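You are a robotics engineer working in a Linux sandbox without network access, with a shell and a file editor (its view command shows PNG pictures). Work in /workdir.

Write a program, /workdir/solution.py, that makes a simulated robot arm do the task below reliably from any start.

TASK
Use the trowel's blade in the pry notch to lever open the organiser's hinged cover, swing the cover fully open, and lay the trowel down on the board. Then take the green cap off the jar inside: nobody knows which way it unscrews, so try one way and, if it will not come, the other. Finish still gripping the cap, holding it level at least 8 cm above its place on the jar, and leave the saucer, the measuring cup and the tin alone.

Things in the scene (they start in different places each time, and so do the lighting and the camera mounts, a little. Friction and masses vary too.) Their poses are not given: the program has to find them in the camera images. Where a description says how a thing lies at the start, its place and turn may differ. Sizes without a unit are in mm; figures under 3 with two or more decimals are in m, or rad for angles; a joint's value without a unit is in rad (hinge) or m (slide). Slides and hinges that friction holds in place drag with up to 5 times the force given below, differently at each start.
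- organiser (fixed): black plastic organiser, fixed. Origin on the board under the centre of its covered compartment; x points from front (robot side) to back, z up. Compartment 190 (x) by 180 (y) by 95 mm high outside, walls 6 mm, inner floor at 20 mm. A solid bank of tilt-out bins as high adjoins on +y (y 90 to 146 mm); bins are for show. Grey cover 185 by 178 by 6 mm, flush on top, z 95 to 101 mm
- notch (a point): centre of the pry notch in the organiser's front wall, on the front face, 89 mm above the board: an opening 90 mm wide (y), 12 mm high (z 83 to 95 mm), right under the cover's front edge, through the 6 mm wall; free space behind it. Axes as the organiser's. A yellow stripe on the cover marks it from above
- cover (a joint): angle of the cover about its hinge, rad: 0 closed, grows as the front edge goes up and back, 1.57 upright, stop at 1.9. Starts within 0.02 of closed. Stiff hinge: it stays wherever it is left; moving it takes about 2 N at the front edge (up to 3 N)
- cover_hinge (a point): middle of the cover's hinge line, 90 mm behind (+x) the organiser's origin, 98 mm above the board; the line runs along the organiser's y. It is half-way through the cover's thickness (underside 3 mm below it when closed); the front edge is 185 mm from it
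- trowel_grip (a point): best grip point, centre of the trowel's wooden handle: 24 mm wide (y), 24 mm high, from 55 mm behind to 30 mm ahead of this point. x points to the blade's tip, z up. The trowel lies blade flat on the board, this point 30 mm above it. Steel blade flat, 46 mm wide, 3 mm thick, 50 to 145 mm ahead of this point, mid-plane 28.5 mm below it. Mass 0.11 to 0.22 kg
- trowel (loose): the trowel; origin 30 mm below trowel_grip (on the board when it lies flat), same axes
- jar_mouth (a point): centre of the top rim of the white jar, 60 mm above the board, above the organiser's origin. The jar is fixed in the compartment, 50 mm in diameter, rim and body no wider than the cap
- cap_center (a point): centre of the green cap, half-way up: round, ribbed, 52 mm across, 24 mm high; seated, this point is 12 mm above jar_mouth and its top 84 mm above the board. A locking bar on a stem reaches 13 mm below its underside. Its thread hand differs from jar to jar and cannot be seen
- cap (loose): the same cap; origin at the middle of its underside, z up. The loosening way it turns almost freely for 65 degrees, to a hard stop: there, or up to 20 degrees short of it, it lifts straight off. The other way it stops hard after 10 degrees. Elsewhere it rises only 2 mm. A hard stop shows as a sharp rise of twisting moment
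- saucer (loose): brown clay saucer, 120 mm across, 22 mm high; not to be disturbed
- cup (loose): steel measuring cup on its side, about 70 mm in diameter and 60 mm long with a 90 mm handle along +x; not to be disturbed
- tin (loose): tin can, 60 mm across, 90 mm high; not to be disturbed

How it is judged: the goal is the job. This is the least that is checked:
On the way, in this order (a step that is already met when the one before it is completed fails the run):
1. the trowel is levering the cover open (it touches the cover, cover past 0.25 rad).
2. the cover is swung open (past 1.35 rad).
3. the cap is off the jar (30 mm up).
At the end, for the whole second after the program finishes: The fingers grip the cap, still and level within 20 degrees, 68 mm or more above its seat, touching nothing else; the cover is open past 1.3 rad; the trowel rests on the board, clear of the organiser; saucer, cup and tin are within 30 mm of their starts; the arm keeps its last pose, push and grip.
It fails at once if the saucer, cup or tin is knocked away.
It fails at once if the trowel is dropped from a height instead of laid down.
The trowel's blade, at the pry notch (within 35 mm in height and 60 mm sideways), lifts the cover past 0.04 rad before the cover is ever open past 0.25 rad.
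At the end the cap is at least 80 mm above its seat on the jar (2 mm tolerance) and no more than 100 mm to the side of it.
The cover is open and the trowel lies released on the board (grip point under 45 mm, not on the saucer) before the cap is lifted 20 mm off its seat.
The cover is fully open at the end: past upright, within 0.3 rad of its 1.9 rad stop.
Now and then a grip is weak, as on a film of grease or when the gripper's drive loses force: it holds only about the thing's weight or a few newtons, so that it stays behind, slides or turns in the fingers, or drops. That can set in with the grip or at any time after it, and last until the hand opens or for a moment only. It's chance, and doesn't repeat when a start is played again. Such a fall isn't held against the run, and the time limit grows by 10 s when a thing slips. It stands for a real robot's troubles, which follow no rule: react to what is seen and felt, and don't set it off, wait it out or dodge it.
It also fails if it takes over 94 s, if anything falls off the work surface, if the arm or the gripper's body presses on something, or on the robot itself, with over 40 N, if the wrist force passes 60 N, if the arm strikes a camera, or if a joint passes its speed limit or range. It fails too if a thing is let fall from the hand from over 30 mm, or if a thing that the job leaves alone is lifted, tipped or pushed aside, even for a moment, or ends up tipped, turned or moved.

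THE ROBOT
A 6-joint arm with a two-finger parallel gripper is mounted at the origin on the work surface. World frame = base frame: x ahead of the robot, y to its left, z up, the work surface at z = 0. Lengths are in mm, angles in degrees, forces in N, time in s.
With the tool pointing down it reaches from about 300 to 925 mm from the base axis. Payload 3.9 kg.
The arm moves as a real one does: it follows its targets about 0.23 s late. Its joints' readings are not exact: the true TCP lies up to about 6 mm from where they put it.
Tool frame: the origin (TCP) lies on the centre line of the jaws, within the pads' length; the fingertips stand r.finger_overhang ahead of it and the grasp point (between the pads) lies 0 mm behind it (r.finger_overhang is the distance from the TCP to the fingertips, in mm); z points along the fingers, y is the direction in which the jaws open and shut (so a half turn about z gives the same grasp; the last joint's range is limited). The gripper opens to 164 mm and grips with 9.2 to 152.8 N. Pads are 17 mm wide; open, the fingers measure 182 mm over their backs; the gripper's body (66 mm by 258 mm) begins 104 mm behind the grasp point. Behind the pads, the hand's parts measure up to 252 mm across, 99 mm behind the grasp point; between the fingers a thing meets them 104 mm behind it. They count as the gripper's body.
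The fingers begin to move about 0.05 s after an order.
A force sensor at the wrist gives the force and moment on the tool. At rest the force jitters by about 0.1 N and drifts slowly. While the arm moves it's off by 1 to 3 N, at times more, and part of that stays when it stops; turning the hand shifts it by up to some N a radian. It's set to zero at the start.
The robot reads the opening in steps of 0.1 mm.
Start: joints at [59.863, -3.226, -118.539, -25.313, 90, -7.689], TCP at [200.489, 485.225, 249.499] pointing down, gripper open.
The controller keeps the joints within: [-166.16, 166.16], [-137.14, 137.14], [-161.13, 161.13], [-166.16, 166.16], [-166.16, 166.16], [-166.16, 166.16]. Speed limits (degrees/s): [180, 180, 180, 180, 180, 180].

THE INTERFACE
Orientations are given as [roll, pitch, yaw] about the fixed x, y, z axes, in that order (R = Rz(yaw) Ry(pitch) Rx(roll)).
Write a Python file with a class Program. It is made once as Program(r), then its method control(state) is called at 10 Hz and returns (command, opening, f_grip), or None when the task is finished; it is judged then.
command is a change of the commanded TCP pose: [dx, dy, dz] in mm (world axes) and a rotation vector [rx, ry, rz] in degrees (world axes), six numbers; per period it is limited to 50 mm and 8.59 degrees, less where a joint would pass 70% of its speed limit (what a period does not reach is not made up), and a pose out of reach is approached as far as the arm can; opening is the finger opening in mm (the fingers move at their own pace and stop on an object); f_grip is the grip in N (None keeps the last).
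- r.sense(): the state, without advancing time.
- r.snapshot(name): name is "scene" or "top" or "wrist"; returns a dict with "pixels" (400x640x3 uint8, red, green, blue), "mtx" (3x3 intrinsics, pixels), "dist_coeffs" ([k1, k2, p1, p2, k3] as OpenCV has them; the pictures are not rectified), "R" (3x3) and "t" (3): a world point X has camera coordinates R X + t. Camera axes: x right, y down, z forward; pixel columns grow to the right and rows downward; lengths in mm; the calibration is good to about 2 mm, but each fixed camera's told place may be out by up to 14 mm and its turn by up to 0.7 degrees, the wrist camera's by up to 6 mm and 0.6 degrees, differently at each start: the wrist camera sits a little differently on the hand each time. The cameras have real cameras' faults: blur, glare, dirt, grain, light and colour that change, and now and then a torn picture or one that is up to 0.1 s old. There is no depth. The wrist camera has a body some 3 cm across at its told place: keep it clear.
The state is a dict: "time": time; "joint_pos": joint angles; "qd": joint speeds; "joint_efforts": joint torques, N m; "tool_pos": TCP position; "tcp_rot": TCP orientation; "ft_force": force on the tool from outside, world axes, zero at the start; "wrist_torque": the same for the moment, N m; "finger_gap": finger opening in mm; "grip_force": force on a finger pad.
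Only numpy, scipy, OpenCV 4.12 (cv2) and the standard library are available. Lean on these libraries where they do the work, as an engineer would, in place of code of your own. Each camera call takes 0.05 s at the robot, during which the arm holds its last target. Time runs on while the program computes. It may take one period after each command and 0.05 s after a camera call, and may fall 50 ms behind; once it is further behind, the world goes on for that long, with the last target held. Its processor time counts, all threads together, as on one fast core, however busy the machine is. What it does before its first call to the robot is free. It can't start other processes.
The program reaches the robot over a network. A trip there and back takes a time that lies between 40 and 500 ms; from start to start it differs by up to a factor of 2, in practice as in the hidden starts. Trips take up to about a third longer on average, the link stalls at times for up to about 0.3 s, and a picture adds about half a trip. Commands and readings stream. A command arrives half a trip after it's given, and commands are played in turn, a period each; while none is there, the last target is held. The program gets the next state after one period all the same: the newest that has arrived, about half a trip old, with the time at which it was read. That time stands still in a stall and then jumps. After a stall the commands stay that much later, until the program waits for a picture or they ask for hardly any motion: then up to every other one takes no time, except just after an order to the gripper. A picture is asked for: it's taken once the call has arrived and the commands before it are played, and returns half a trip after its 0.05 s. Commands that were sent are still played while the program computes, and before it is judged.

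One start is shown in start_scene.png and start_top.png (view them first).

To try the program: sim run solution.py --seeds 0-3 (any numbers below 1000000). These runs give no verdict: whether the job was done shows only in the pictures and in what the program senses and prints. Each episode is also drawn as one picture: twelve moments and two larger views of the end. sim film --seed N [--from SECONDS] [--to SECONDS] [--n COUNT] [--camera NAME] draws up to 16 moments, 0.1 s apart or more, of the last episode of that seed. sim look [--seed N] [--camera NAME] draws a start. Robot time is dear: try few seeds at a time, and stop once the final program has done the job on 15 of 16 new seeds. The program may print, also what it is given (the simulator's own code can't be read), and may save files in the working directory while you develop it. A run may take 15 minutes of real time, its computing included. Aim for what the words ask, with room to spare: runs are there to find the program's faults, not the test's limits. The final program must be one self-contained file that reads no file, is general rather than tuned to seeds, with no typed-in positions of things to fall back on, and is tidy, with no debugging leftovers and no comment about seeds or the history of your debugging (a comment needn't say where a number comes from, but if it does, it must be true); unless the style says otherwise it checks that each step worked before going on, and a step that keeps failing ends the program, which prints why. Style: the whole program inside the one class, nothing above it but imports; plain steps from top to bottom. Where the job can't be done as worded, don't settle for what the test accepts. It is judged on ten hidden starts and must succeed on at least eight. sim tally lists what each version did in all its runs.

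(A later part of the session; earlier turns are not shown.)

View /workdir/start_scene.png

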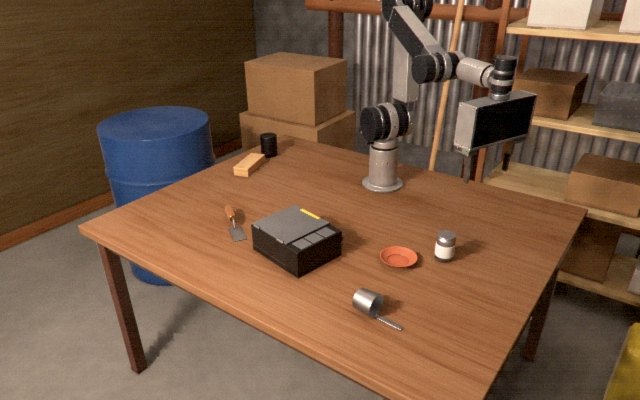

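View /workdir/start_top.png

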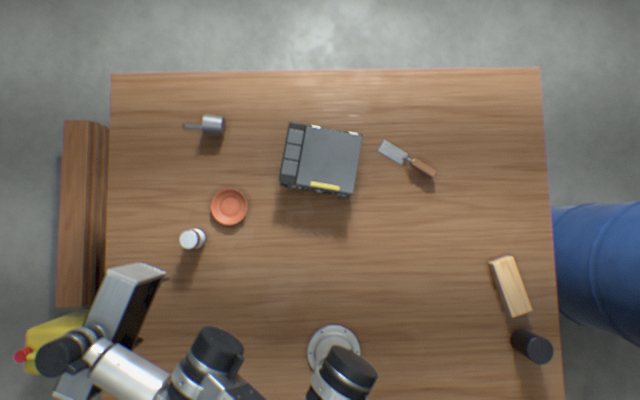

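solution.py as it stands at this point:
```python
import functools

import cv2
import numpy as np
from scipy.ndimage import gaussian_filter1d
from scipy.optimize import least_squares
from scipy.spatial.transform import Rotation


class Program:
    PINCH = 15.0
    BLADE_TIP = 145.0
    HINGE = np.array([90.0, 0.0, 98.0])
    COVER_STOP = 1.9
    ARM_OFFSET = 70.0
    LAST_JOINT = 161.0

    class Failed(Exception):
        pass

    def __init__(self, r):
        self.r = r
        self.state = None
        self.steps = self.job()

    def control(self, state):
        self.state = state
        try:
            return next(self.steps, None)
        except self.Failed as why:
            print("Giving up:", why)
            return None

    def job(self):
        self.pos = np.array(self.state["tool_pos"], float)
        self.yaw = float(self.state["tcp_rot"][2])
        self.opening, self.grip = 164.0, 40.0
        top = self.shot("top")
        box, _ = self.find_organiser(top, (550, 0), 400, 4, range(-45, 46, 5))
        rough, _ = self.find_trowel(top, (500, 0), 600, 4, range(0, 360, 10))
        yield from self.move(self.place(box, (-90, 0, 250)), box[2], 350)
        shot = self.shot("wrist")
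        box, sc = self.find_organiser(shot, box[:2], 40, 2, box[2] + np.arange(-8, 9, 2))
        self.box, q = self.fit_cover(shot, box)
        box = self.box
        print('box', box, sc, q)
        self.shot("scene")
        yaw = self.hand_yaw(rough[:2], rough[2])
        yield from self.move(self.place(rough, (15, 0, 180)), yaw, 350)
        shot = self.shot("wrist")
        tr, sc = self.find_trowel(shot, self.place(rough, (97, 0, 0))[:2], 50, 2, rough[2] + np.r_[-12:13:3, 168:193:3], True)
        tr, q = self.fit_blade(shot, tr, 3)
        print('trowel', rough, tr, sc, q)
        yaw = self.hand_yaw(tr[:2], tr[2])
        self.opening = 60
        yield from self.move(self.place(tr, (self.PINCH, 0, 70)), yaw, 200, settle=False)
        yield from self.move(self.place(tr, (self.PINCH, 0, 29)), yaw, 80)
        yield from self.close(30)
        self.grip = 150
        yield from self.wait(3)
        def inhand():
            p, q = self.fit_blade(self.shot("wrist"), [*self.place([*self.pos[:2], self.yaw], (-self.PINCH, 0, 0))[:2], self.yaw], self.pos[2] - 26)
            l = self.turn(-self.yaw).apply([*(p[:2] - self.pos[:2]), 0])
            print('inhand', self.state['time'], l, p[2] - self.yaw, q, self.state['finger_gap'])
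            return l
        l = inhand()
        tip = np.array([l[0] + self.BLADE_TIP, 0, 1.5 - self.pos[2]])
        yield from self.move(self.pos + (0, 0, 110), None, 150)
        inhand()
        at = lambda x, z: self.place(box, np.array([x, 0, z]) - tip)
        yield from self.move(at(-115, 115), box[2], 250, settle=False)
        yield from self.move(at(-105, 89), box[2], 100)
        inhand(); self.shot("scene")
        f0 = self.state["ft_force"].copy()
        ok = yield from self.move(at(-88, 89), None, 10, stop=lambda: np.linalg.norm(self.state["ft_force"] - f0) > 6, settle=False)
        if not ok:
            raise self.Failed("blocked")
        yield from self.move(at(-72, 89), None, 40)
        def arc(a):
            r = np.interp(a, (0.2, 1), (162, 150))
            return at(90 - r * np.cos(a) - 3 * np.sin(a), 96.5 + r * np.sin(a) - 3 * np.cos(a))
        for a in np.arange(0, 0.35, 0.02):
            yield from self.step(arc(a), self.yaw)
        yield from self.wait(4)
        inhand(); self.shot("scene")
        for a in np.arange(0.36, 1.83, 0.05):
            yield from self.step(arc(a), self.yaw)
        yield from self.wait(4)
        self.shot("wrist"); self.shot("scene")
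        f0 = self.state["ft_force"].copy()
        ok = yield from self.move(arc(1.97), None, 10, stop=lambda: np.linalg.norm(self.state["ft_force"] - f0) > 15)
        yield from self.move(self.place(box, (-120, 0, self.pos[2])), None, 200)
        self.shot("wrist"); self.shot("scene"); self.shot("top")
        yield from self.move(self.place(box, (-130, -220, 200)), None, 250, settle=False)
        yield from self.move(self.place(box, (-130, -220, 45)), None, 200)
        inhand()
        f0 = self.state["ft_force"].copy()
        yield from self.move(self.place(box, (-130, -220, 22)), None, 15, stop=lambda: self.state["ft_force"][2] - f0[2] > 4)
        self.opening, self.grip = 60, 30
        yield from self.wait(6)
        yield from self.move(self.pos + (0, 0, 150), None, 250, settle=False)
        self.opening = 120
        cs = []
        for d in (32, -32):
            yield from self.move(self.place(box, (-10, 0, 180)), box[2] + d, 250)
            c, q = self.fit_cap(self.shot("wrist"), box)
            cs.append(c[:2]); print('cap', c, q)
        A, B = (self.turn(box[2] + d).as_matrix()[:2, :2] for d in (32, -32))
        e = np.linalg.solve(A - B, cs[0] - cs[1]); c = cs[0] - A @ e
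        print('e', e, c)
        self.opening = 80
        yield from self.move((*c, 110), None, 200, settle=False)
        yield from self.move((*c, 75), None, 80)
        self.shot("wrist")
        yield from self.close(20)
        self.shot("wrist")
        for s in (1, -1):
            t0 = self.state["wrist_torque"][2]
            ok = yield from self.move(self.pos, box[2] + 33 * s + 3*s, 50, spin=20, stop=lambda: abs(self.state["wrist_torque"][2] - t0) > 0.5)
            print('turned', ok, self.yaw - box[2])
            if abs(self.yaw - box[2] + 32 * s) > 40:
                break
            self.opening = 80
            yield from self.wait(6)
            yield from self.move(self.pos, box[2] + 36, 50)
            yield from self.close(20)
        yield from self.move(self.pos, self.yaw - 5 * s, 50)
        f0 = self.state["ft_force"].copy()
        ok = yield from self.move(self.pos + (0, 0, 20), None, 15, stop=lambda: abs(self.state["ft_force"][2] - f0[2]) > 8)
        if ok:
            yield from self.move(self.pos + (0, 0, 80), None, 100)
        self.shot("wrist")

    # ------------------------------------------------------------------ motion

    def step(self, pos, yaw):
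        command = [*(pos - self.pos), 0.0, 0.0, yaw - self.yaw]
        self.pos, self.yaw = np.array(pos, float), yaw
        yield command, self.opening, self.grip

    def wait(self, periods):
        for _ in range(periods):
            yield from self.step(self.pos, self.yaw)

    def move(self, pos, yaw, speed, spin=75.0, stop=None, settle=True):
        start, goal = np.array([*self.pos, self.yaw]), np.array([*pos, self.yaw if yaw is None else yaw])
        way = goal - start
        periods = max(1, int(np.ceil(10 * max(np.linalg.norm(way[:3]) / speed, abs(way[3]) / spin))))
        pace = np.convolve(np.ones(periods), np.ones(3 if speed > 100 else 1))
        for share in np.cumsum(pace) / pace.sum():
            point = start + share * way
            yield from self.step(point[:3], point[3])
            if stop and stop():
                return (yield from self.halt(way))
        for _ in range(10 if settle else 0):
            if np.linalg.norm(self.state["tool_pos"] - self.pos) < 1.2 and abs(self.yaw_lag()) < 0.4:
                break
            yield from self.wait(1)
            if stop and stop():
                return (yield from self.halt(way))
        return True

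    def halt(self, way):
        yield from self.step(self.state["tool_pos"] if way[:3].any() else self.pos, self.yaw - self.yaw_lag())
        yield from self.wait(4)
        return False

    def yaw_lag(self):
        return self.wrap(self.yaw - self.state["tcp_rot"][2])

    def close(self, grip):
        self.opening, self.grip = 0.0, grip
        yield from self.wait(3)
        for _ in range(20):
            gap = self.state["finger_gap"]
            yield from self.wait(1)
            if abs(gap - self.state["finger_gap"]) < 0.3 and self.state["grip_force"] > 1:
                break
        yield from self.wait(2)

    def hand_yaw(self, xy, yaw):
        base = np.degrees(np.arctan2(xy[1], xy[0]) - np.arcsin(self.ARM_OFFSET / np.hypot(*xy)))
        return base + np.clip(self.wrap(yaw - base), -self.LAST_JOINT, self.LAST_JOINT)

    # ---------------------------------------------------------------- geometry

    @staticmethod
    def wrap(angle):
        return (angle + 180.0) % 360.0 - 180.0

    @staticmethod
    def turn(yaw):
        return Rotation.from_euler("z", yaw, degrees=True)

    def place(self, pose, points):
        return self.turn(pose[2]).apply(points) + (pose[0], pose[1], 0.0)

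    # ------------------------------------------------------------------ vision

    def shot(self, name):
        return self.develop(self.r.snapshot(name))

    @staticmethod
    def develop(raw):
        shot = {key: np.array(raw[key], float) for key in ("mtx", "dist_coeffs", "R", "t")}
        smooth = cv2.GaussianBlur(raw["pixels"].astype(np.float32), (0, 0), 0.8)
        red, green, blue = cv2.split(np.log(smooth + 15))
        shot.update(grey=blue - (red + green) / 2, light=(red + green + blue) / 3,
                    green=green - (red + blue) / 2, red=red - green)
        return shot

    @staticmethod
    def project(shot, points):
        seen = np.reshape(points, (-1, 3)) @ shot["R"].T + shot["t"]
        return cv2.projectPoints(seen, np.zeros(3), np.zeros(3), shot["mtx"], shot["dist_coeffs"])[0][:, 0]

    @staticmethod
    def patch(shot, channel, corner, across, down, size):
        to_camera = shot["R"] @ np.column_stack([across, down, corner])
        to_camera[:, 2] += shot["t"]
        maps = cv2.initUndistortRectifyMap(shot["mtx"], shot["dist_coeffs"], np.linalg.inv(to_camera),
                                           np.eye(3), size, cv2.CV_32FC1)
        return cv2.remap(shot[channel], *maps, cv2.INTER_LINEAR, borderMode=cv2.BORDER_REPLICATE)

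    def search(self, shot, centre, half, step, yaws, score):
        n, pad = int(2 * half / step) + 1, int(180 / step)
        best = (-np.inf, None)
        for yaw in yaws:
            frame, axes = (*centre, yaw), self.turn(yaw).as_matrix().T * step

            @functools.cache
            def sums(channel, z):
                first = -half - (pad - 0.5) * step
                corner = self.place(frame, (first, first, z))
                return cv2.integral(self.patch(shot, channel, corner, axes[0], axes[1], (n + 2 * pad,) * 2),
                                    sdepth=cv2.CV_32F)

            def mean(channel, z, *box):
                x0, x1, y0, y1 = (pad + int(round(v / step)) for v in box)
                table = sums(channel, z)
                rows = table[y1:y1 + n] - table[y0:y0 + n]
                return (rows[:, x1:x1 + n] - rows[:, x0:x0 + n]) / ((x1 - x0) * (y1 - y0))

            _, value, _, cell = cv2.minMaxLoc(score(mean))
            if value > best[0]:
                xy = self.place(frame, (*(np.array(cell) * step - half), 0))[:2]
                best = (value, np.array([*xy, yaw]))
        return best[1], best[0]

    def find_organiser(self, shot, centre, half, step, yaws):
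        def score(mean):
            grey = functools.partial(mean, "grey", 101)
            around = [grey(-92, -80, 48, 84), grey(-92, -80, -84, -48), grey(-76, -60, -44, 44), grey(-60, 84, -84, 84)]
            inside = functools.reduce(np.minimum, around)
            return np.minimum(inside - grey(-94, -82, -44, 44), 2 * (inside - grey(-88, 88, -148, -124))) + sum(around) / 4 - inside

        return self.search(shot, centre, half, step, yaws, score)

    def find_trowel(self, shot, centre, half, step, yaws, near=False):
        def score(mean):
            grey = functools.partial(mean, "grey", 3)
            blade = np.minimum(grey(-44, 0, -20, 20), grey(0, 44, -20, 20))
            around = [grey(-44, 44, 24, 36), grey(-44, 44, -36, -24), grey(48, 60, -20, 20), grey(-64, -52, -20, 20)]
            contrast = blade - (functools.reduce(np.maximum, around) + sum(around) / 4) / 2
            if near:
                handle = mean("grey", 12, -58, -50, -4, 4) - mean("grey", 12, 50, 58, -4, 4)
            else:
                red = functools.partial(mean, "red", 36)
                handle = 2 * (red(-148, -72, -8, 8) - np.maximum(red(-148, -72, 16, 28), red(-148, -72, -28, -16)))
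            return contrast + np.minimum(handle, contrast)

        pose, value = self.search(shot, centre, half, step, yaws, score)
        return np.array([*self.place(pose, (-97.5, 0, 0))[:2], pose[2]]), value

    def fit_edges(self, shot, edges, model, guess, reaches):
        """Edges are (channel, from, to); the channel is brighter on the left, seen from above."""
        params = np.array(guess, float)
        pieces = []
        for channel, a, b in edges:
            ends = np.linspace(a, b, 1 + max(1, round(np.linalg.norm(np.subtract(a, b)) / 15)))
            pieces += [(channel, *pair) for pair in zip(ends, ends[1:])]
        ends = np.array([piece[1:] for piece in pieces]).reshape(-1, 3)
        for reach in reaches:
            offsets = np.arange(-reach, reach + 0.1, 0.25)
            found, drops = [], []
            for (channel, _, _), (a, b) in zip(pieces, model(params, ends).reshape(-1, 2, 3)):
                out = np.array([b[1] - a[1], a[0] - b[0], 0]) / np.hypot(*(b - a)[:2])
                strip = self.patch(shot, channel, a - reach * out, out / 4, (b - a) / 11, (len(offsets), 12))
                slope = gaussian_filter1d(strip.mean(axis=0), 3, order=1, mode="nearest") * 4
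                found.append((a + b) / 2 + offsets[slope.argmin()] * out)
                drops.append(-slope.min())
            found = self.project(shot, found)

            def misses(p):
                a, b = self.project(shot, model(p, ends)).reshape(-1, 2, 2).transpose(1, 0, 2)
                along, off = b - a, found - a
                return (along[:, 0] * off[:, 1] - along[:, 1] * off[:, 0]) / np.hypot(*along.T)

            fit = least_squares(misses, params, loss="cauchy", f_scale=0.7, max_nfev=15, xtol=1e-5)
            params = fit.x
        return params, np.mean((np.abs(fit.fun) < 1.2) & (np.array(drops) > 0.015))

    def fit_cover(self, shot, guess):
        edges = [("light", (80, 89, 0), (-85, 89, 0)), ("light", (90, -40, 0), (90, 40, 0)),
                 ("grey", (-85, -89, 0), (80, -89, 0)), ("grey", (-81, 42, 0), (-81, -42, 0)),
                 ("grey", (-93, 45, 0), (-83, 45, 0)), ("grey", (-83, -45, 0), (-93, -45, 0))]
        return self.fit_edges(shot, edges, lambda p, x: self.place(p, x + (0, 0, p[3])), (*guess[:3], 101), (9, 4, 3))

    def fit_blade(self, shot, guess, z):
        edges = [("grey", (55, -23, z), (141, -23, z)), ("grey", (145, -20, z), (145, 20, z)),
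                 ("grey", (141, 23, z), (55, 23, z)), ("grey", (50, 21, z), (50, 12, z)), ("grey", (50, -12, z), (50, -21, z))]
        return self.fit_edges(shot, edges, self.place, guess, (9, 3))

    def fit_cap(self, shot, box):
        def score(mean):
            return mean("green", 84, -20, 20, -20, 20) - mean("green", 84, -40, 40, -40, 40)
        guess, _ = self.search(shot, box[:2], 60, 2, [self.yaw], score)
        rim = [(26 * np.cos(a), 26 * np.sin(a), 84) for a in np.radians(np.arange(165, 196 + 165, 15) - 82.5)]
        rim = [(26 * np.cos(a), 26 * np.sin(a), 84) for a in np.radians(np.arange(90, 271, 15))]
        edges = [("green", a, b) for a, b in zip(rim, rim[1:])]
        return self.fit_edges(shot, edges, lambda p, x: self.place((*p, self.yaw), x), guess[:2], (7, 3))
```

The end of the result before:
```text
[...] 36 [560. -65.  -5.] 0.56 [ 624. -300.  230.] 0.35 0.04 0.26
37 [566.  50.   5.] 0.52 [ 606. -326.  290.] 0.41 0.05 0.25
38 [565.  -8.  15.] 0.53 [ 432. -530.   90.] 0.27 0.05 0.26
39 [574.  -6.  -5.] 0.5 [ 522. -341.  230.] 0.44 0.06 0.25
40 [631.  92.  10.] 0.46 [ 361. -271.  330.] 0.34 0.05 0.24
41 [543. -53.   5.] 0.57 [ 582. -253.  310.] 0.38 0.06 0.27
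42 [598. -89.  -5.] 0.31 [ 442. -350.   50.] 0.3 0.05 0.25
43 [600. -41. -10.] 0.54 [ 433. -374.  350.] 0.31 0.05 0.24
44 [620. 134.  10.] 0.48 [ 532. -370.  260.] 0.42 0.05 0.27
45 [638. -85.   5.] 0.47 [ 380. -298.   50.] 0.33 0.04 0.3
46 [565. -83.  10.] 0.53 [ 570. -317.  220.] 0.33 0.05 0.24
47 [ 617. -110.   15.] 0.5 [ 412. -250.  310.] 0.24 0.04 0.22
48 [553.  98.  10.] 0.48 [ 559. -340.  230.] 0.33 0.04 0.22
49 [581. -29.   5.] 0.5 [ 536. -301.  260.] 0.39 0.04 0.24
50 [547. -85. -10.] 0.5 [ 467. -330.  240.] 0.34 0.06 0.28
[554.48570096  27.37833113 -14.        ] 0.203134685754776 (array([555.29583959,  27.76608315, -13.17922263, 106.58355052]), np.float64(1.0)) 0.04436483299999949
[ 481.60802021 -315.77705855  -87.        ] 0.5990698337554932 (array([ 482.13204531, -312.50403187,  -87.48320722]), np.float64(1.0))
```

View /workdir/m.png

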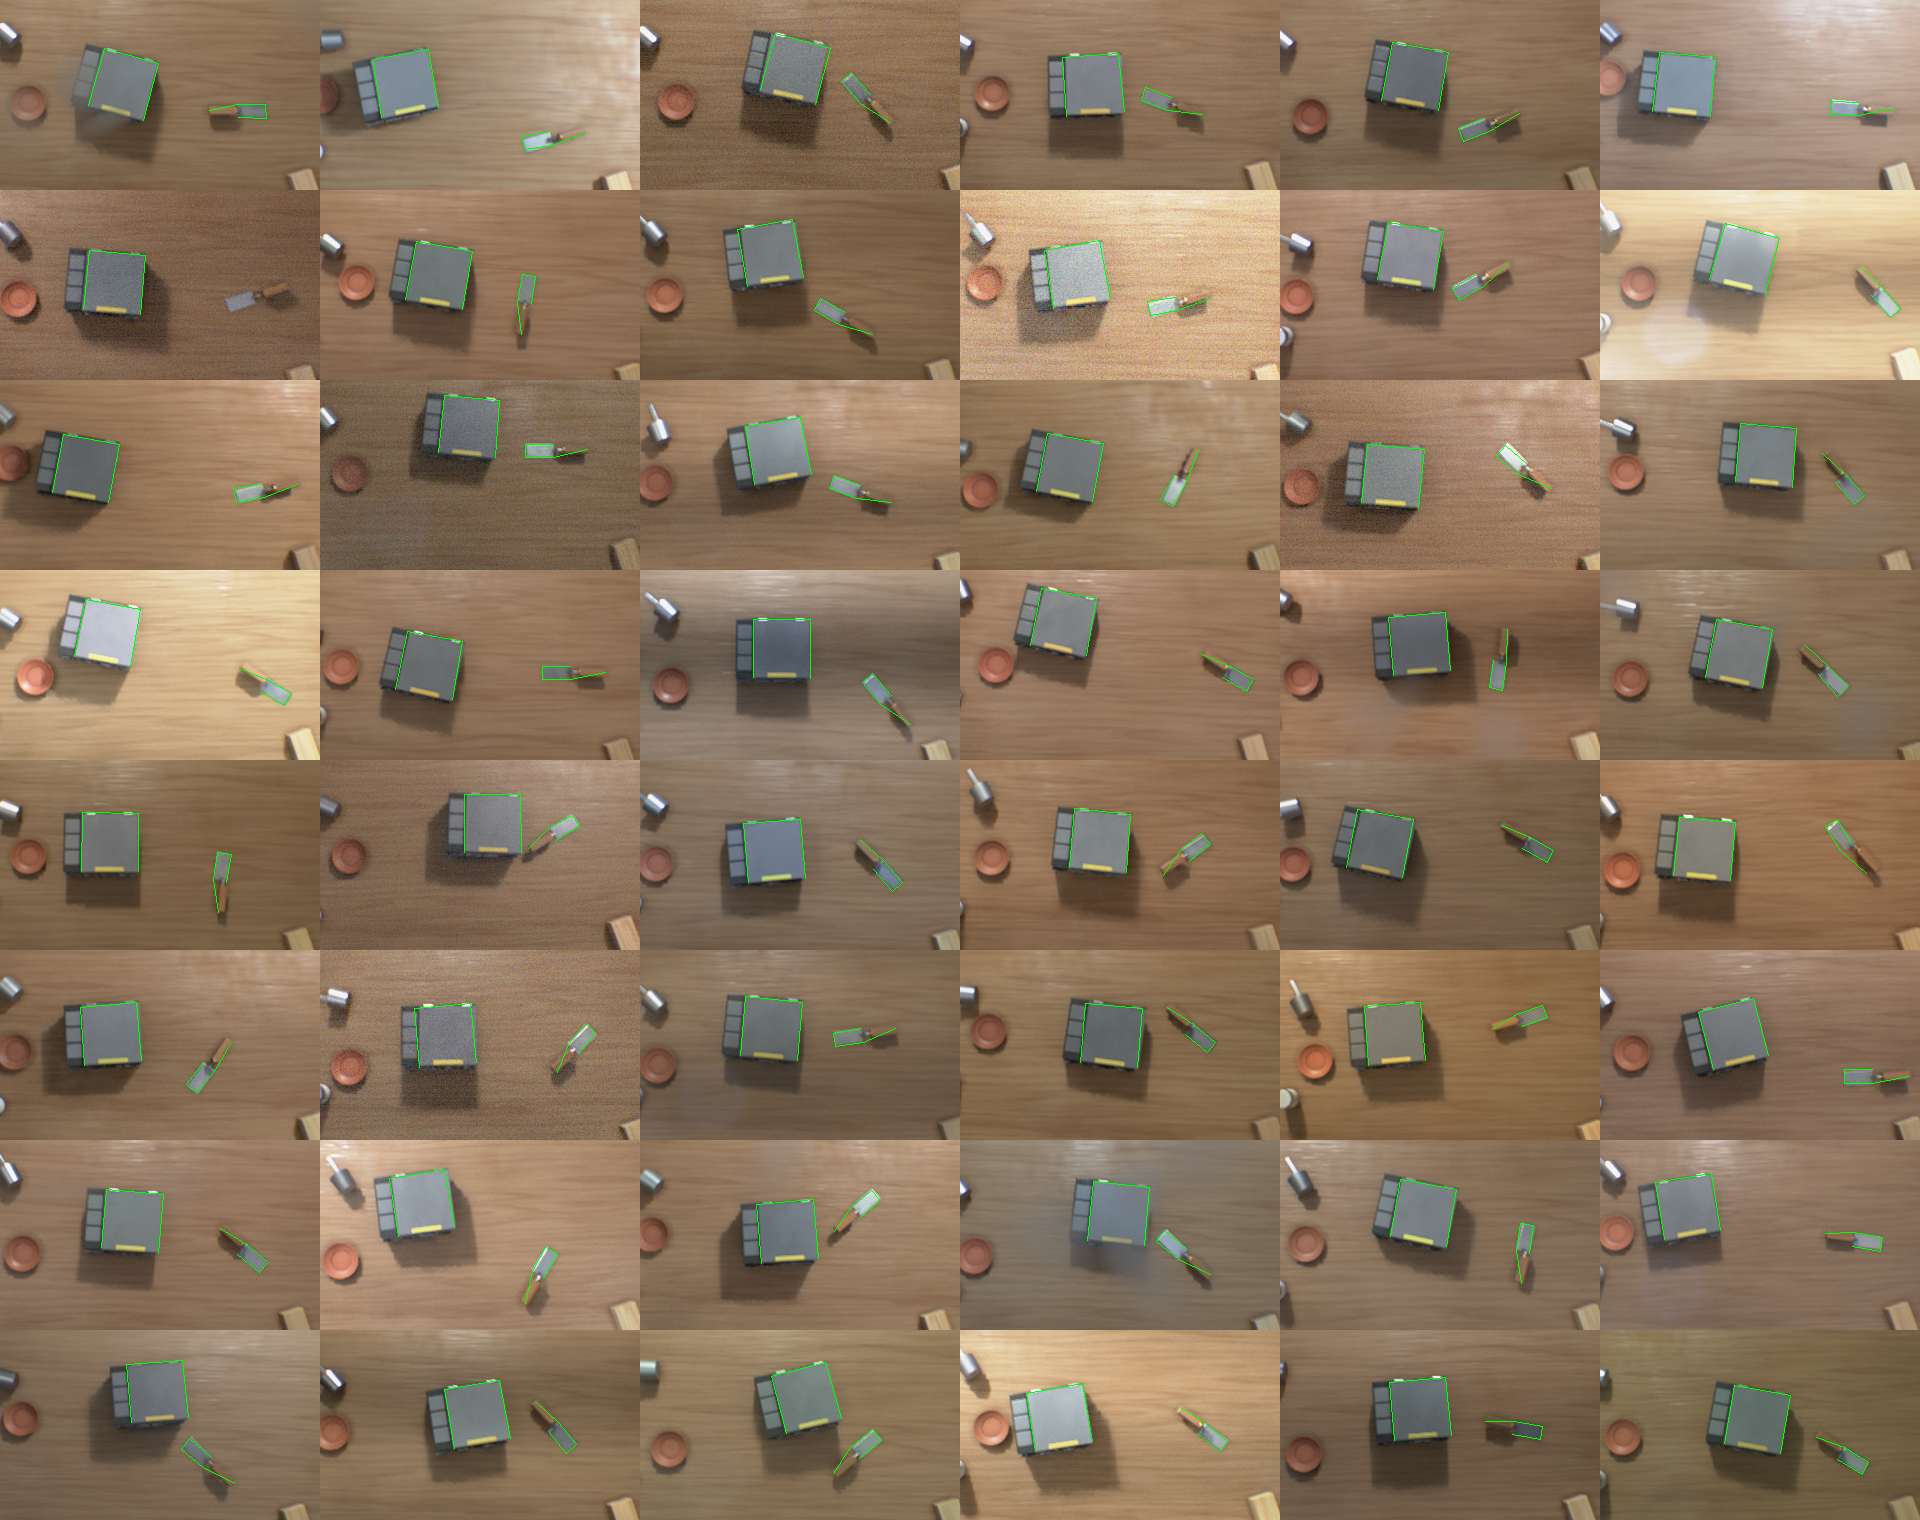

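```bash
cd /workdir; python3 - <<'E'
s=open('solution.py').read()
s=s.replace("""            _, value, _, cell = cv2.minMaxLoc(score(mean))
""","""            x, y = np.ogrid[:n, :n][::-1]
            base = self.turn(-yaw).apply((*centre, 0))
            radius = np.hypot(base[0] + x * step - half, base[1] + y * step - half)
            mask = (radius > 260) & (radius < 900)
            _, value, _, cell = cv2.minMaxLoc(score(mean), mask.astype(np.uint8))
""")
open('solution.py','w').write(s)
E
cat > tail.py <<'E'


import pickle as _pk, time as _tm, sys as _sys
_Base = Program
class Program(_Base):
    def __init__(self, r):
        super().__init__(r)
        self._tag = str(int(_tm.time() * 1000) % 100000000)
        self._f = open(f'/workdir/d/r{self._tag}.pkl', 'wb'); print('tag', self._tag)
    def _where(self):
        g = self.steps; n = []
        while g is not None and getattr(g, 'gi_frame', None) is not None:
            n.append(f'{g.gi_code.co_name}:{g.gi_frame.f_lineno}'); g = g.gi_yieldfrom
        return n
    def control(self, state):
        out = super().control(state)
        _pk.dump(('s', state, self.pos.copy(), self.yaw, self.opening, self.grip, self._where()), self._f); self._f.flush()
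        return out
    def shot(self, name):
        raw = self.r.snapshot(name)
        _pk.dump(('p', name, raw, self.state, getattr(self, 'pos', None), getattr(self, 'yaw', None), getattr(self, 'box', None)), self._f)
        return self.develop(raw)
E
cat > lg.py <<'E'
import pickle,sys,glob,os,numpy as np,cv2
def load(tag=None):
    f=f'd/r{tag}.pkl' if tag else max(glob.glob('d/r*.pkl'),key=os.path.getmtime)
    f=open(f,'rb'); o=[]
    try:
        while 1:o.append(pickle.load(f))
    except Exception: return o
if __name__=='__main__':
    L=load(sys.argv[2] if len(sys.argv)>2 and sys.argv[2]!='-' else None)
    a,b=(float(sys.argv[3]),float(sys.argv[4])) if len(sys.argv)>3 else (0,999)
    np.set_printoptions(suppress=True,linewidth=200)
    if sys.argv[1]=='s':
        for e in L:
            if e[0]=='s' and a<=e[1]['time']<=b:
                s=e[1]; f=lambda v,p:' '.join(f'{x:6.{p}f}' for x in v)
                print(f"{s['time']:5.2f} {f(s['tool_pos'],1)} {s['tcp_rot'][2]:6.1f}|{f(e[2]-s['tool_pos'],1)}|{f(s['ft_force'],1)}|{f(s['wrist_torque'],2)}|{s['finger_gap']:.1f} {s['grip_force']:.0f}",e[6][-3:-1] if len(e[6])>2 else e[6][:1])
    else:
        I=[]
        for e in L:
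            if e[0]=='p' and a<=e[3]['time']<=b and (len(sys.argv)<6 or e[1]==sys.argv[5]):
                im=e[2]['pixels'][...,::-1].copy(); cv2.putText(im,f"{e[3]['time']:.1f}",(5,390),0,1,(0,255,0),2); I.append(cv2.resize(im,(480,300),interpolation=cv2.INTER_AREA))
        while len(I)%4:I.append(0*I[0])
        cv2.imwrite('m.png',np.vstack([np.hstack(I[k:k+4]) for k in range(0,len(I),4)]))
E
cat solution.py tail.py > dev.py; sim run dev.py --seeds 0; python3 lg.py p
```

View /workdir/m.png

```text
seed 0: ran (15.97 s, 0.17 s of it while the program computed)
  peaks (forces smoothed over 0.04 s; joint_speed as a share of its limit): {'wrist_N': 12.42, 'joint_speed': 0.26}
  printed:
    tag 13384085
    box [555.34325206  29.02011762 -13.2276626  106.61267134] 0.2624187469482422 1.0
    trowel [ 484.  -314.5  270. ] [ 487.12203218 -307.89156079  272.28091422] 0.5284501314163208 0.5882352941176471
    inhand 7.7167 [-14.9898929    0.63278577   0.        ] -0.05126988492285989 0.47058823529411764 23.76
    inhand 9.2333 [-18.93849153  -0.28855668   0.        ] -0.5004399443963052 0.8823529411764706 23.16
    inhand 12.25 [-18.7675578    0.43643896   0.        ] -0.5272076937548427 0.5294117647058824 23.16
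    Giving up: blocked
seed 0 drawn, picture: /workdir/pics/film_2_0.png
1 run
```

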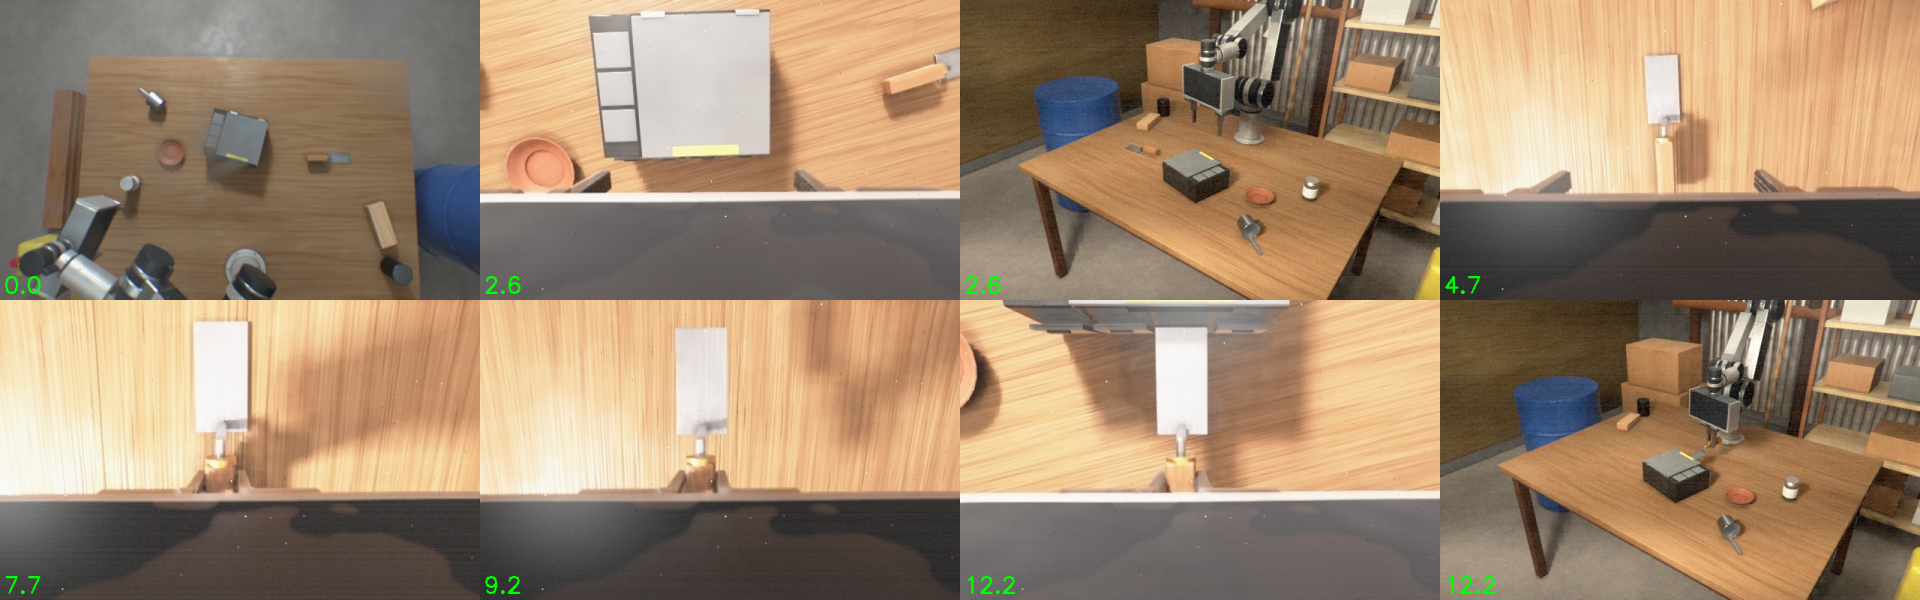

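```bash
cd /workdir; python3 lg.py s - 5.5 16
```

```bash
cd /workdir; sim film --seed 0 --from 7 --to 9.5 --n 6; python3 - <<'E'
from lg import *
L=[e for e in load() if e[0]=='p' and e[1]=='wrist']
cv2.imwrite('m.png',np.hstack([cv2.resize(e[2]['pixels'][0:280,220:380,::-1],None,fx=4,fy=4,interpolation=cv2.INTER_CUBIC) for e in L[2:5]]))
E
```

View /workdir/m.png

```text
 5.52  486.8 -326.9  117.8  -88.8|   0.9    4.0  -47.8|  -0.7   -2.8    1.1| -0.12  -0.02  -0.03|79.8 0 ['job:56', 'move:152']
 5.62  487.2 -325.7  100.6  -88.5|   0.5    2.8  -37.4|  -0.5   -1.3   -0.5| -0.09  -0.01  -0.02|65.3 0 ['job:57', 'move:152']
 5.72  487.4 -324.6   86.7  -88.2|   0.3    1.8  -30.4|   0.5   -2.9   -0.4| -0.09  -0.02  -0.01|60.6 0 ['job:57', 'move:152']
 5.82  487.6 -324.0   76.8  -88.0|   0.1    1.2  -27.3|  -0.0   -2.2   -0.3| -0.08  -0.02  -0.00|60.1 0 ['job:57', 'move:152']
 5.92  487.8 -323.6   68.6  -87.9|  -0.1    0.7  -26.0|   0.4   -2.4    0.3| -0.11  -0.03  -0.02|60.0 0 ['job:57', 'move:152']
 6.02  487.9 -323.2   61.3  -87.8|  -0.2    0.3  -25.5|  -0.1   -1.5    0.1| -0.10  -0.01  -0.01|60.0 0 ['job:57', 'move:152']
 6.12  488.0 -323.0   54.3  -87.8|  -0.3    0.1  -25.3|  -0.2   -1.5   -0.2| -0.08  -0.03  -0.02|60.0 0 ['job:57', 'move:152']
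 6.22  488.0 -322.8   47.3  -87.7|  -0.3   -0.1  -18.3|   0.0   -3.0    0.3| -0.10  -0.02  -0.00|60.0 0 ['move:158', 'wait:143']
 6.32  488.0 -322.7   40.4  -87.7|  -0.3   -0.2  -11.4|  -0.6   -2.2    0.5| -0.08  -0.03  -0.01|60.0 0 ['move:158', 'wait:143']
 6.42  487.9 -322.5   34.6  -87.7|  -0.2   -0.4   -5.6|  -0.7   -1.7   -1.0| -0.09  -0.01  -0.03|60.0 0 ['move:158', 'wait:143']
 6.52  487.8 -322.5   31.6  -87.7|  -0.1   -0.4   -2.6|  -0.5   -2.1   -0.5| -0.10  -0.01  -0.02|60.0 0 ['move:158', 'wait:143']
 6.61  487.9 -322.6   30.5  -87.7|  -0.2   -0.3   -1.5|  -0.1   -1.8   -0.2| -0.10  -0.02  -0.01|60.0 0 ['move:158', 'wait:143']
 6.72  488.0 -322.6   29.9  -87.7|  -0.3   -0.3   -0.9|  -0.0   -1.8    0.1| -0.09  -0.01  -0.02|60.0 0 ['close:173', 'wait:143']
 6.82  488.0 -322.6   29.8  -87.7|  -0.3   -0.3   -0.8|  -0.1   -1.7   -0.1| -0.08  -0.01  -0.01|59.8 0 ['close:173', 'wait:143']
 6.92  488.0 -322.6   29.6  -87.7|  -0.2   -0.3   -0.6|  -0.3   -1.6    0.0| -0.08  -0.01  -0.02|49.7 0 ['close:173', 'wait:143']
 7.02  488.0 -322.5   29.6  -87.7|  -0.3   -0.3   -0.6|  -0.2   -1.6   -0.1| -0.09  -0.01  -0.01|35.4 0 ['close:176', 'wait:143']
 7.12  488.0 -322.5   29.5  -87.7|  -0.2   -0.3   -0.5|  -0.2   -1.4    0.7| -0.03  -0.06   0.01|23.9 30 ['close:176', 'wait:143']
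 7.22  488.0 -322.6   29.5  -87.7|  -0.2   -0.3   -0.5|  -0.3   -1.3    0.3| -0.01  -0.04  -0.01|23.9 30 ['close:179', 'wait:143']
 7.32  488.0 -322.5   29.5  -87.7|  -0.2   -0.3   -0.5|  -0.2   -1.7    0.4| -0.09  -0.05  -0.01|23.9 30 ['close:179', 'wait:143']
 7.42  488.0 -322.6   29.5  -87.7|  -0.2   -0.3   -0.5|  -0.4   -1.6    0.6| -0.09  -0.04  -0.02|23.9 30 ['job:60', 'wait:143']
 7.52  487.9 -322.5   29.5  -87.7|  -0.2   -0.4   -0.5|  -0.3   -1.6    0.8| -0.05  -0.02  -0.02|23.8 37 ['job:60', 'wait:143']
 7.62  487.9 -322.6   29.5  -87.7|  -0.2   -0.3   -0.5|  -0.4   -1.5    0.9| -0.06  -0.02  -0.03|23.8 37 ['job:60', 'wait:143']
 7.72  487.9 -322.5   29.5  -87.7|  -0.2   -0.3    4.1|  -0.2   -1.5    0.9| -0.07  -0.02  -0.03|23.8 37 ['job:68', 'move:152']
 7.93  487.9 -322.5   29.5  -87.7|  -0.2   -0.3   13.3|  -0.2   -1.4    0.9| -0.06  -0.00  -0.03|23.8 37 ['job:68', 'move:152']
 8.03  487.8 -322.4   29.7  -87.7|  -0.1   -0.5   26.8|   0.2   -2.1   -1.6| -0.11  -0.09  -0.01|23.8 37 ['job:68', 'move:152']
 8.13  486.9 -321.6   32.1  -87.7|   0.9   -1.2   38.1|  -0.4   -1.7   -2.5| -0.07  -0.02  -0.03|23.8 37 ['job:68', 'move:152']
 8.23  486.9 -321.7   39.3  -87.7|   0.8   -1.2   44.7|  -0.4   -2.0   -1.6| -0.11  -0.03  -0.02|23.8 37 ['job:68', 'move:152']
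 8.33  487.4 -322.1   50.3  -87.7|   0.3   -0.8   47.5|   0.3   -3.1   -1.4| -0.01  -0.05  -0.01|23.2 150 ['job:68', 'move:152']
 8.43  487.6 -322.2   62.7  -87.7|   0.2   -0.6   48.8|  -0.7   -2.6   -1.9| -0.02  -0.03  -0.01|23.2 150 ['job:68', 'move:152']
 8.53  487.7 -322.3   75.9  -87.7|   0.0   -0.5   49.4|   0.0   -1.2   -2.5|  0.01  -0.03  -0.02|23.2 150 ['job:68', 'move:152']
 8.63  487.7 -322.3   89.4  -87.7|   0.0   -0.5   45.0|   0.1   -3.2   -2.7| -0.00  -0.01  -0.03|23.2 150 ['job:68', 'move:152']
 8.73  487.8 -322.4  103.0  -87.7|  -0.0   -0.5   36.0|   0.9   -1.6   -1.3|  0.01  -0.02  -0.01|23.2 150 ['job:68', 'move:152']
 8.83  487.8 -322.4  116.0  -87.7|  -0.1   -0.5   23.0|  -0.2   -1.7   -2.0| -0.01  -0.03  -0.02|23.2 150 ['move:158', 'wait:143']
 8.93  487.9 -322.5  125.9  -87.7|  -0.1   -0.4   13.1|  -0.5   -2.1   -0.5|  0.00  -0.03  -0.01|23.2 150 ['move:158', 'wait:143']
 9.03  487.9 -322.5  133.5  -87.7|  -0.2   -0.4    5.5|  -0.3   -2.6   -0.0| -0.02  -0.01  -0.02|23.2 150 ['move:158', 'wait:143']
 9.13  487.8 -322.5  136.7  -87.7|  -0.1   -0.4    2.3|  -0.1   -2.1   -1.2| -0.00  -0.00  -0.02|23.2 150 ['move:158', 'wait:143']
 9.23  487.8 -322.4  138.1  -87.7|  -3.2    7.0    0.9|  -0.2   -1.9   -1.6| -0.00  -0.02  -0.01|23.2 150 ['job:71', 'move:152']
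 9.45  487.8 -322.4  139.1  -87.7|  -9.6   22.2    0.1|   0.1   -2.0   -1.7| -0.02  -0.03  -0.02|23.2 150 ['job:71', 'move:152']
 9.55  487.8 -321.7  139.9  -87.5| -19.1   44.2   -0.6|   0.7   -2.9   -1.4| -0.12  -0.08  -0.02|23.2 150 ['job:71', 'move:152']
 9.65  486.3 -318.3  139.9  -86.9| -27.0   63.4   -0.3|   0.8   -3.8   -1.6| -0.15  -0.06  -0.02|23.2 150 ['job:71', 'move:152']
 9.75  483.2 -310.9  139.9  -85.5| -33.4   78.7   -0.1|   0.7   -4.3   -1.8| -0.24  -0.09  -0.03|23.2 150 ['job:71', 'move:152']
 9.85  477.5 -296.9  140.0  -83.0| -37.2   87.4   -0.0|   0.3   -3.1   -1.2| -0.14  -0.08  -0.02|23.2 150 ['job:71', 'move:152']
 9.95  469.9 -278.3  140.3  -79.6| -39.1   91.4   -0.1|  -0.2   -1.9   -2.5| -0.07  -0.03  -0.03|23.2 150 ['job:71', 'move:152']
10.04  462.1 -259.0  140.6  -76.2| -40.8   94.8   -0.3|   0.5   -0.9   -2.3| -0.03  -0.03  -0.01|23.2 150 ['job:71', 'move:152']
10.15  452.3 -235.2  141.0  -71.8| -40.5   93.6   -0.4|   0.4   -0.4   -2.7| -0.01  -0.01  -0.02|23.2 150 ['job:71', 'move:152']
10.25  443.0 -212.7  141.2  -67.8| -40.8   93.8   -0.5|  -1.4   -1.3   -1.7| -0.01  -0.00  -0.01|23.2 150 ['job:71', 'move:152']
10.35  433.6 -190.1  141.5  -63.6| -40.8   93.9   -0.5|   0.3   -3.1   -2.6| -0.01   0.01  -0.03|23.2 150 ['job:71', 'move:152']
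10.45  424.5 -167.7  142.0  -59.5| -41.2   94.1   -0.9|   0.2   -0.8   -2.2| -0.01  -0.01  -0.02|23.2 150 ['job:71', 'move:152']
10.55  415.1 -144.9  142.2  -55.4| -41.3   94.0   -0.9|   1.1   -2.0   -0.9|  0.01   0.01  -0.02|23.2 150 ['job:71', 'move:152']
10.65  405.7 -122.2  142.4  -51.2| -41.4   94.0   -0.9|   1.3   -2.7   -0.8|  0.00   0.02  -0.03|23.2 150 ['job:71', 'move:152']
10.75  396.2  -99.5  142.6  -47.1| -41.4   93.9   -0.9|   0.4   -3.2   -0.5| -0.02   0.03  -0.01|23.2 150 ['job:71', 'move:152']
10.85  386.7  -76.7  142.8  -43.0| -41.4   93.8   -0.9|  -0.1   -2.7   -2.7| -0.01   0.03  -0.02|23.2 150 ['job:71', 'move:152']
10.95  377.3  -54.0  142.9  -38.8| -41.5   93.8   -0.8|   2.0   -2.4   -1.9| -0.01   0.03  -0.02|23.2 150 ['job:71', 'move:152']
11.05  367.8  -31.3  143.1  -34.7| -41.5   93.7   -0.8|   2.5   -1.0   -1.6| -0.01   0.04  -0.02|23.2 150 ['job:71', 'move:152']
11.15  358.4   -8.6  143.2  -30.6| -38.4   86.2   -0.8|  -0.3   -1.2   -2.4| -0.02   0.04  -0.02|23.2 150 ['job:71', 'move:152']
11.25  349.0   14.1  143.3  -26.4| -32.1   71.0   -0.8|   0.8   -0.5   -1.2| -0.03   0.06  -0.01|23.2 150 ['job:71', 'move:152']
11.35  339.5   36.5  143.4  -22.3| -19.4   47.8   -9.5|  -0.3   -0.7   -1.3|  0.09   0.09  -0.00|23.2 150 ['job:72', 'move:152']
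11.45  331.0   56.2  143.4  -18.7|  -7.7   27.3  -18.3|   0.4   -0.5   -3.2|  0.16   0.10   0.01|23.2 150 ['job:72', 'move:152']
11.55  324.6   70.7  143.3  -16.0|   1.9   12.1  -26.8|  -0.5    0.7   -1.1|  0.21   0.17   0.00|23.2 150 ['job:72', 'move:152']
11.65  321.7   78.7  140.3  -14.4|   4.9    4.1  -23.8|   0.2    0.0   -0.1|  0.11   0.16  -0.00|23.2 150 ['move:158', 'wait:143']
11.75  322.3   81.9  134.4  -13.7|   4.3    0.9  -17.9|   0.7   -1.3   -1.2|  0.05   0.09  -0.00|23.2 150 ['move:158', 'wait:143']
11.85  324.2   82.9  127.0  -13.4|   2.4   -0.1  -10.5|   0.7   -1.3   -2.0| -0.01   0.01  -0.01|23.2 150 ['move:158', 'wait:143']
11.95  325.5   83.1  121.7  -13.3|   1.0   -0.3   -5.2|   1.9   -1.1   -2.7| -0.01   0.02  -0.01|23.2 150 ['move:158', 'wait:143']
12.05  326.2   83.1  119.1  -13.3|   0.3   -0.3   -2.6|   0.8   -0.9   -2.5| -0.03   0.04  -0.01|23.2 150 ['move:158', 'wait:143']
12.15  326.6   83.1  118.0  -13.2|  -0.1   -0.3   -1.5|   1.2   -1.0   -2.0| -0.01   0.03  -0.02|23.2 150 ['move:158', 'wait:143']
12.25  326.8   83.1  117.5  -13.2|   0.8   -0.5   -1.0|   0.8   -0.7   -1.8| -0.02   0.05  -0.01|23.2 150 ['job:75', 'move:152']
12.62  326.8   83.1  117.0  -13.2|   1.7   -0.8   -0.5|   0.8   -0.7   -1.7| -0.02   0.03  -0.00|23.2 150 ['job:75', 'move:152']
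12.73  326.8   83.1  116.9  -13.2|   2.7   -1.0   -0.4|   0.6   -0.8   -1.6| -0.01   0.05  -0.01|23.2 150 ['job:75', 'move:152']
12.83  326.8   83.1  116.5  -13.2|   3.6   -1.2    0.0|   0.7   -0.7   -1.5| -0.01   0.03   0.00|23.2 150 ['job:75', 'move:152']
12.93  327.2   83.1  116.2  -13.2|   4.2   -1.5    0.3|   0.7   -0.8   -1.8| -0.01   0.06  -0.01|23.2 150 ['job:75', 'move:152']
13.03  328.5   82.9  116.4  -13.2|   3.9   -1.5    0.1|   1.0   -1.0   -1.5| -0.02   0.03  -0.01|23.2 150 ['job:75', 'move:152']
13.12  329.6   82.6  116.6  -13.2|   3.8   -1.4   -0.1|   0.8   -0.9   -1.3| -0.03   0.05  -0.01|23.2 150 ['job:75', 'move:152']
13.23  330.8   82.3  116.8  -13.2|   3.5   -1.3   -0.3|   0.9   -0.9   -1.8| -0.02   0.04   0.00|23.2 150 ['job:75', 'move:152']
13.33  331.9   82.0  116.9  -13.2|   3.4   -1.2   -0.4|   0.6   -1.1   -1.7| -0.03   0.05  -0.01|23.2 150 ['job:75', 'move:152']
13.43  332.9   81.7  116.9  -13.2|   3.4   -1.2   -0.4|   0.2   -0.7   -1.5| -0.02   0.05  -0.01|23.2 150 ['job:75', 'move:152']
13.53  333.9   81.5  116.9  -13.2|   3.3   -1.2   -0.4|   0.3   -0.4   -1.9| -0.02   0.06   0.00|23.2 150 ['job:75', 'move:152']
13.63  334.9   81.2  116.9  -13.2|   3.3   -1.2   -0.4|   0.4   -1.0   -1.9| -0.03   0.05  -0.01|23.2 150 ['job:75', 'move:152']
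13.73  335.9   81.0  117.0  -13.2|   3.3   -1.1   -0.5|   0.7   -0.9   -1.8| -0.03   0.04  -0.01|23.2 150 ['job:75', 'move:152']
13.83  336.9   80.8  117.0  -13.2|   3.3   -1.2   -0.5|   0.5   -1.1   -1.8| -0.02   0.03   0.00|23.2 150 ['job:75', 'move:152']
13.93  337.8   80.5  116.9  -13.2|   3.3   -1.2   -0.4|   0.3   -0.9   -1.6| -0.01   0.05  -0.01|23.2 150 ['job:75', 'move:152']
14.03  338.8   80.3  116.9  -13.2|   3.3   -1.2   -0.4|   0.4   -0.5   -1.6| -0.01   0.05  -0.01|23.2 150 ['job:75', 'move:152']
14.13  339.2   80.1  116.4  -13.2|   0.0    0.0    0.0|  -5.5    0.9   -0.4|  0.41   1.71  -0.07|23.2 150 ['move:154', 'halt:164']
14.22  339.3   80.2  115.8  -13.2|  -0.1   -0.0    0.6| -10.0    1.8    0.7|  0.63   2.95  -0.12|23.2 150 ['halt:165', 'wait:143']
14.33  339.4   80.2  115.5  -13.2|  -0.2   -0.1    0.9| -10.4    1.8    0.9|  0.65   3.05  -0.13|23.2 150 ['halt:165', 'wait:143']
14.43  339.5   80.2  115.9  -13.2|  -0.4   -0.1    0.5| -11.8    1.4    0.0|  0.63   3.62  -0.18|23.2 150 ['halt:165', 'wait:143']
14.53  339.6   80.2  116.3  -13.2|  -0.4   -0.1    0.2|  -7.2    0.3   -2.1|  0.35   2.50  -0.16|23.2 150 ['halt:165', 'wait:143']
14.63  339.6   80.2  116.4  -13.3|  -0.4   -0.1    0.0|  -5.9   -0.1   -3.0|  0.32   2.17  -0.13|23.2 150 []
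```

```text
picture: /workdir/pics/part_0_0.png
```

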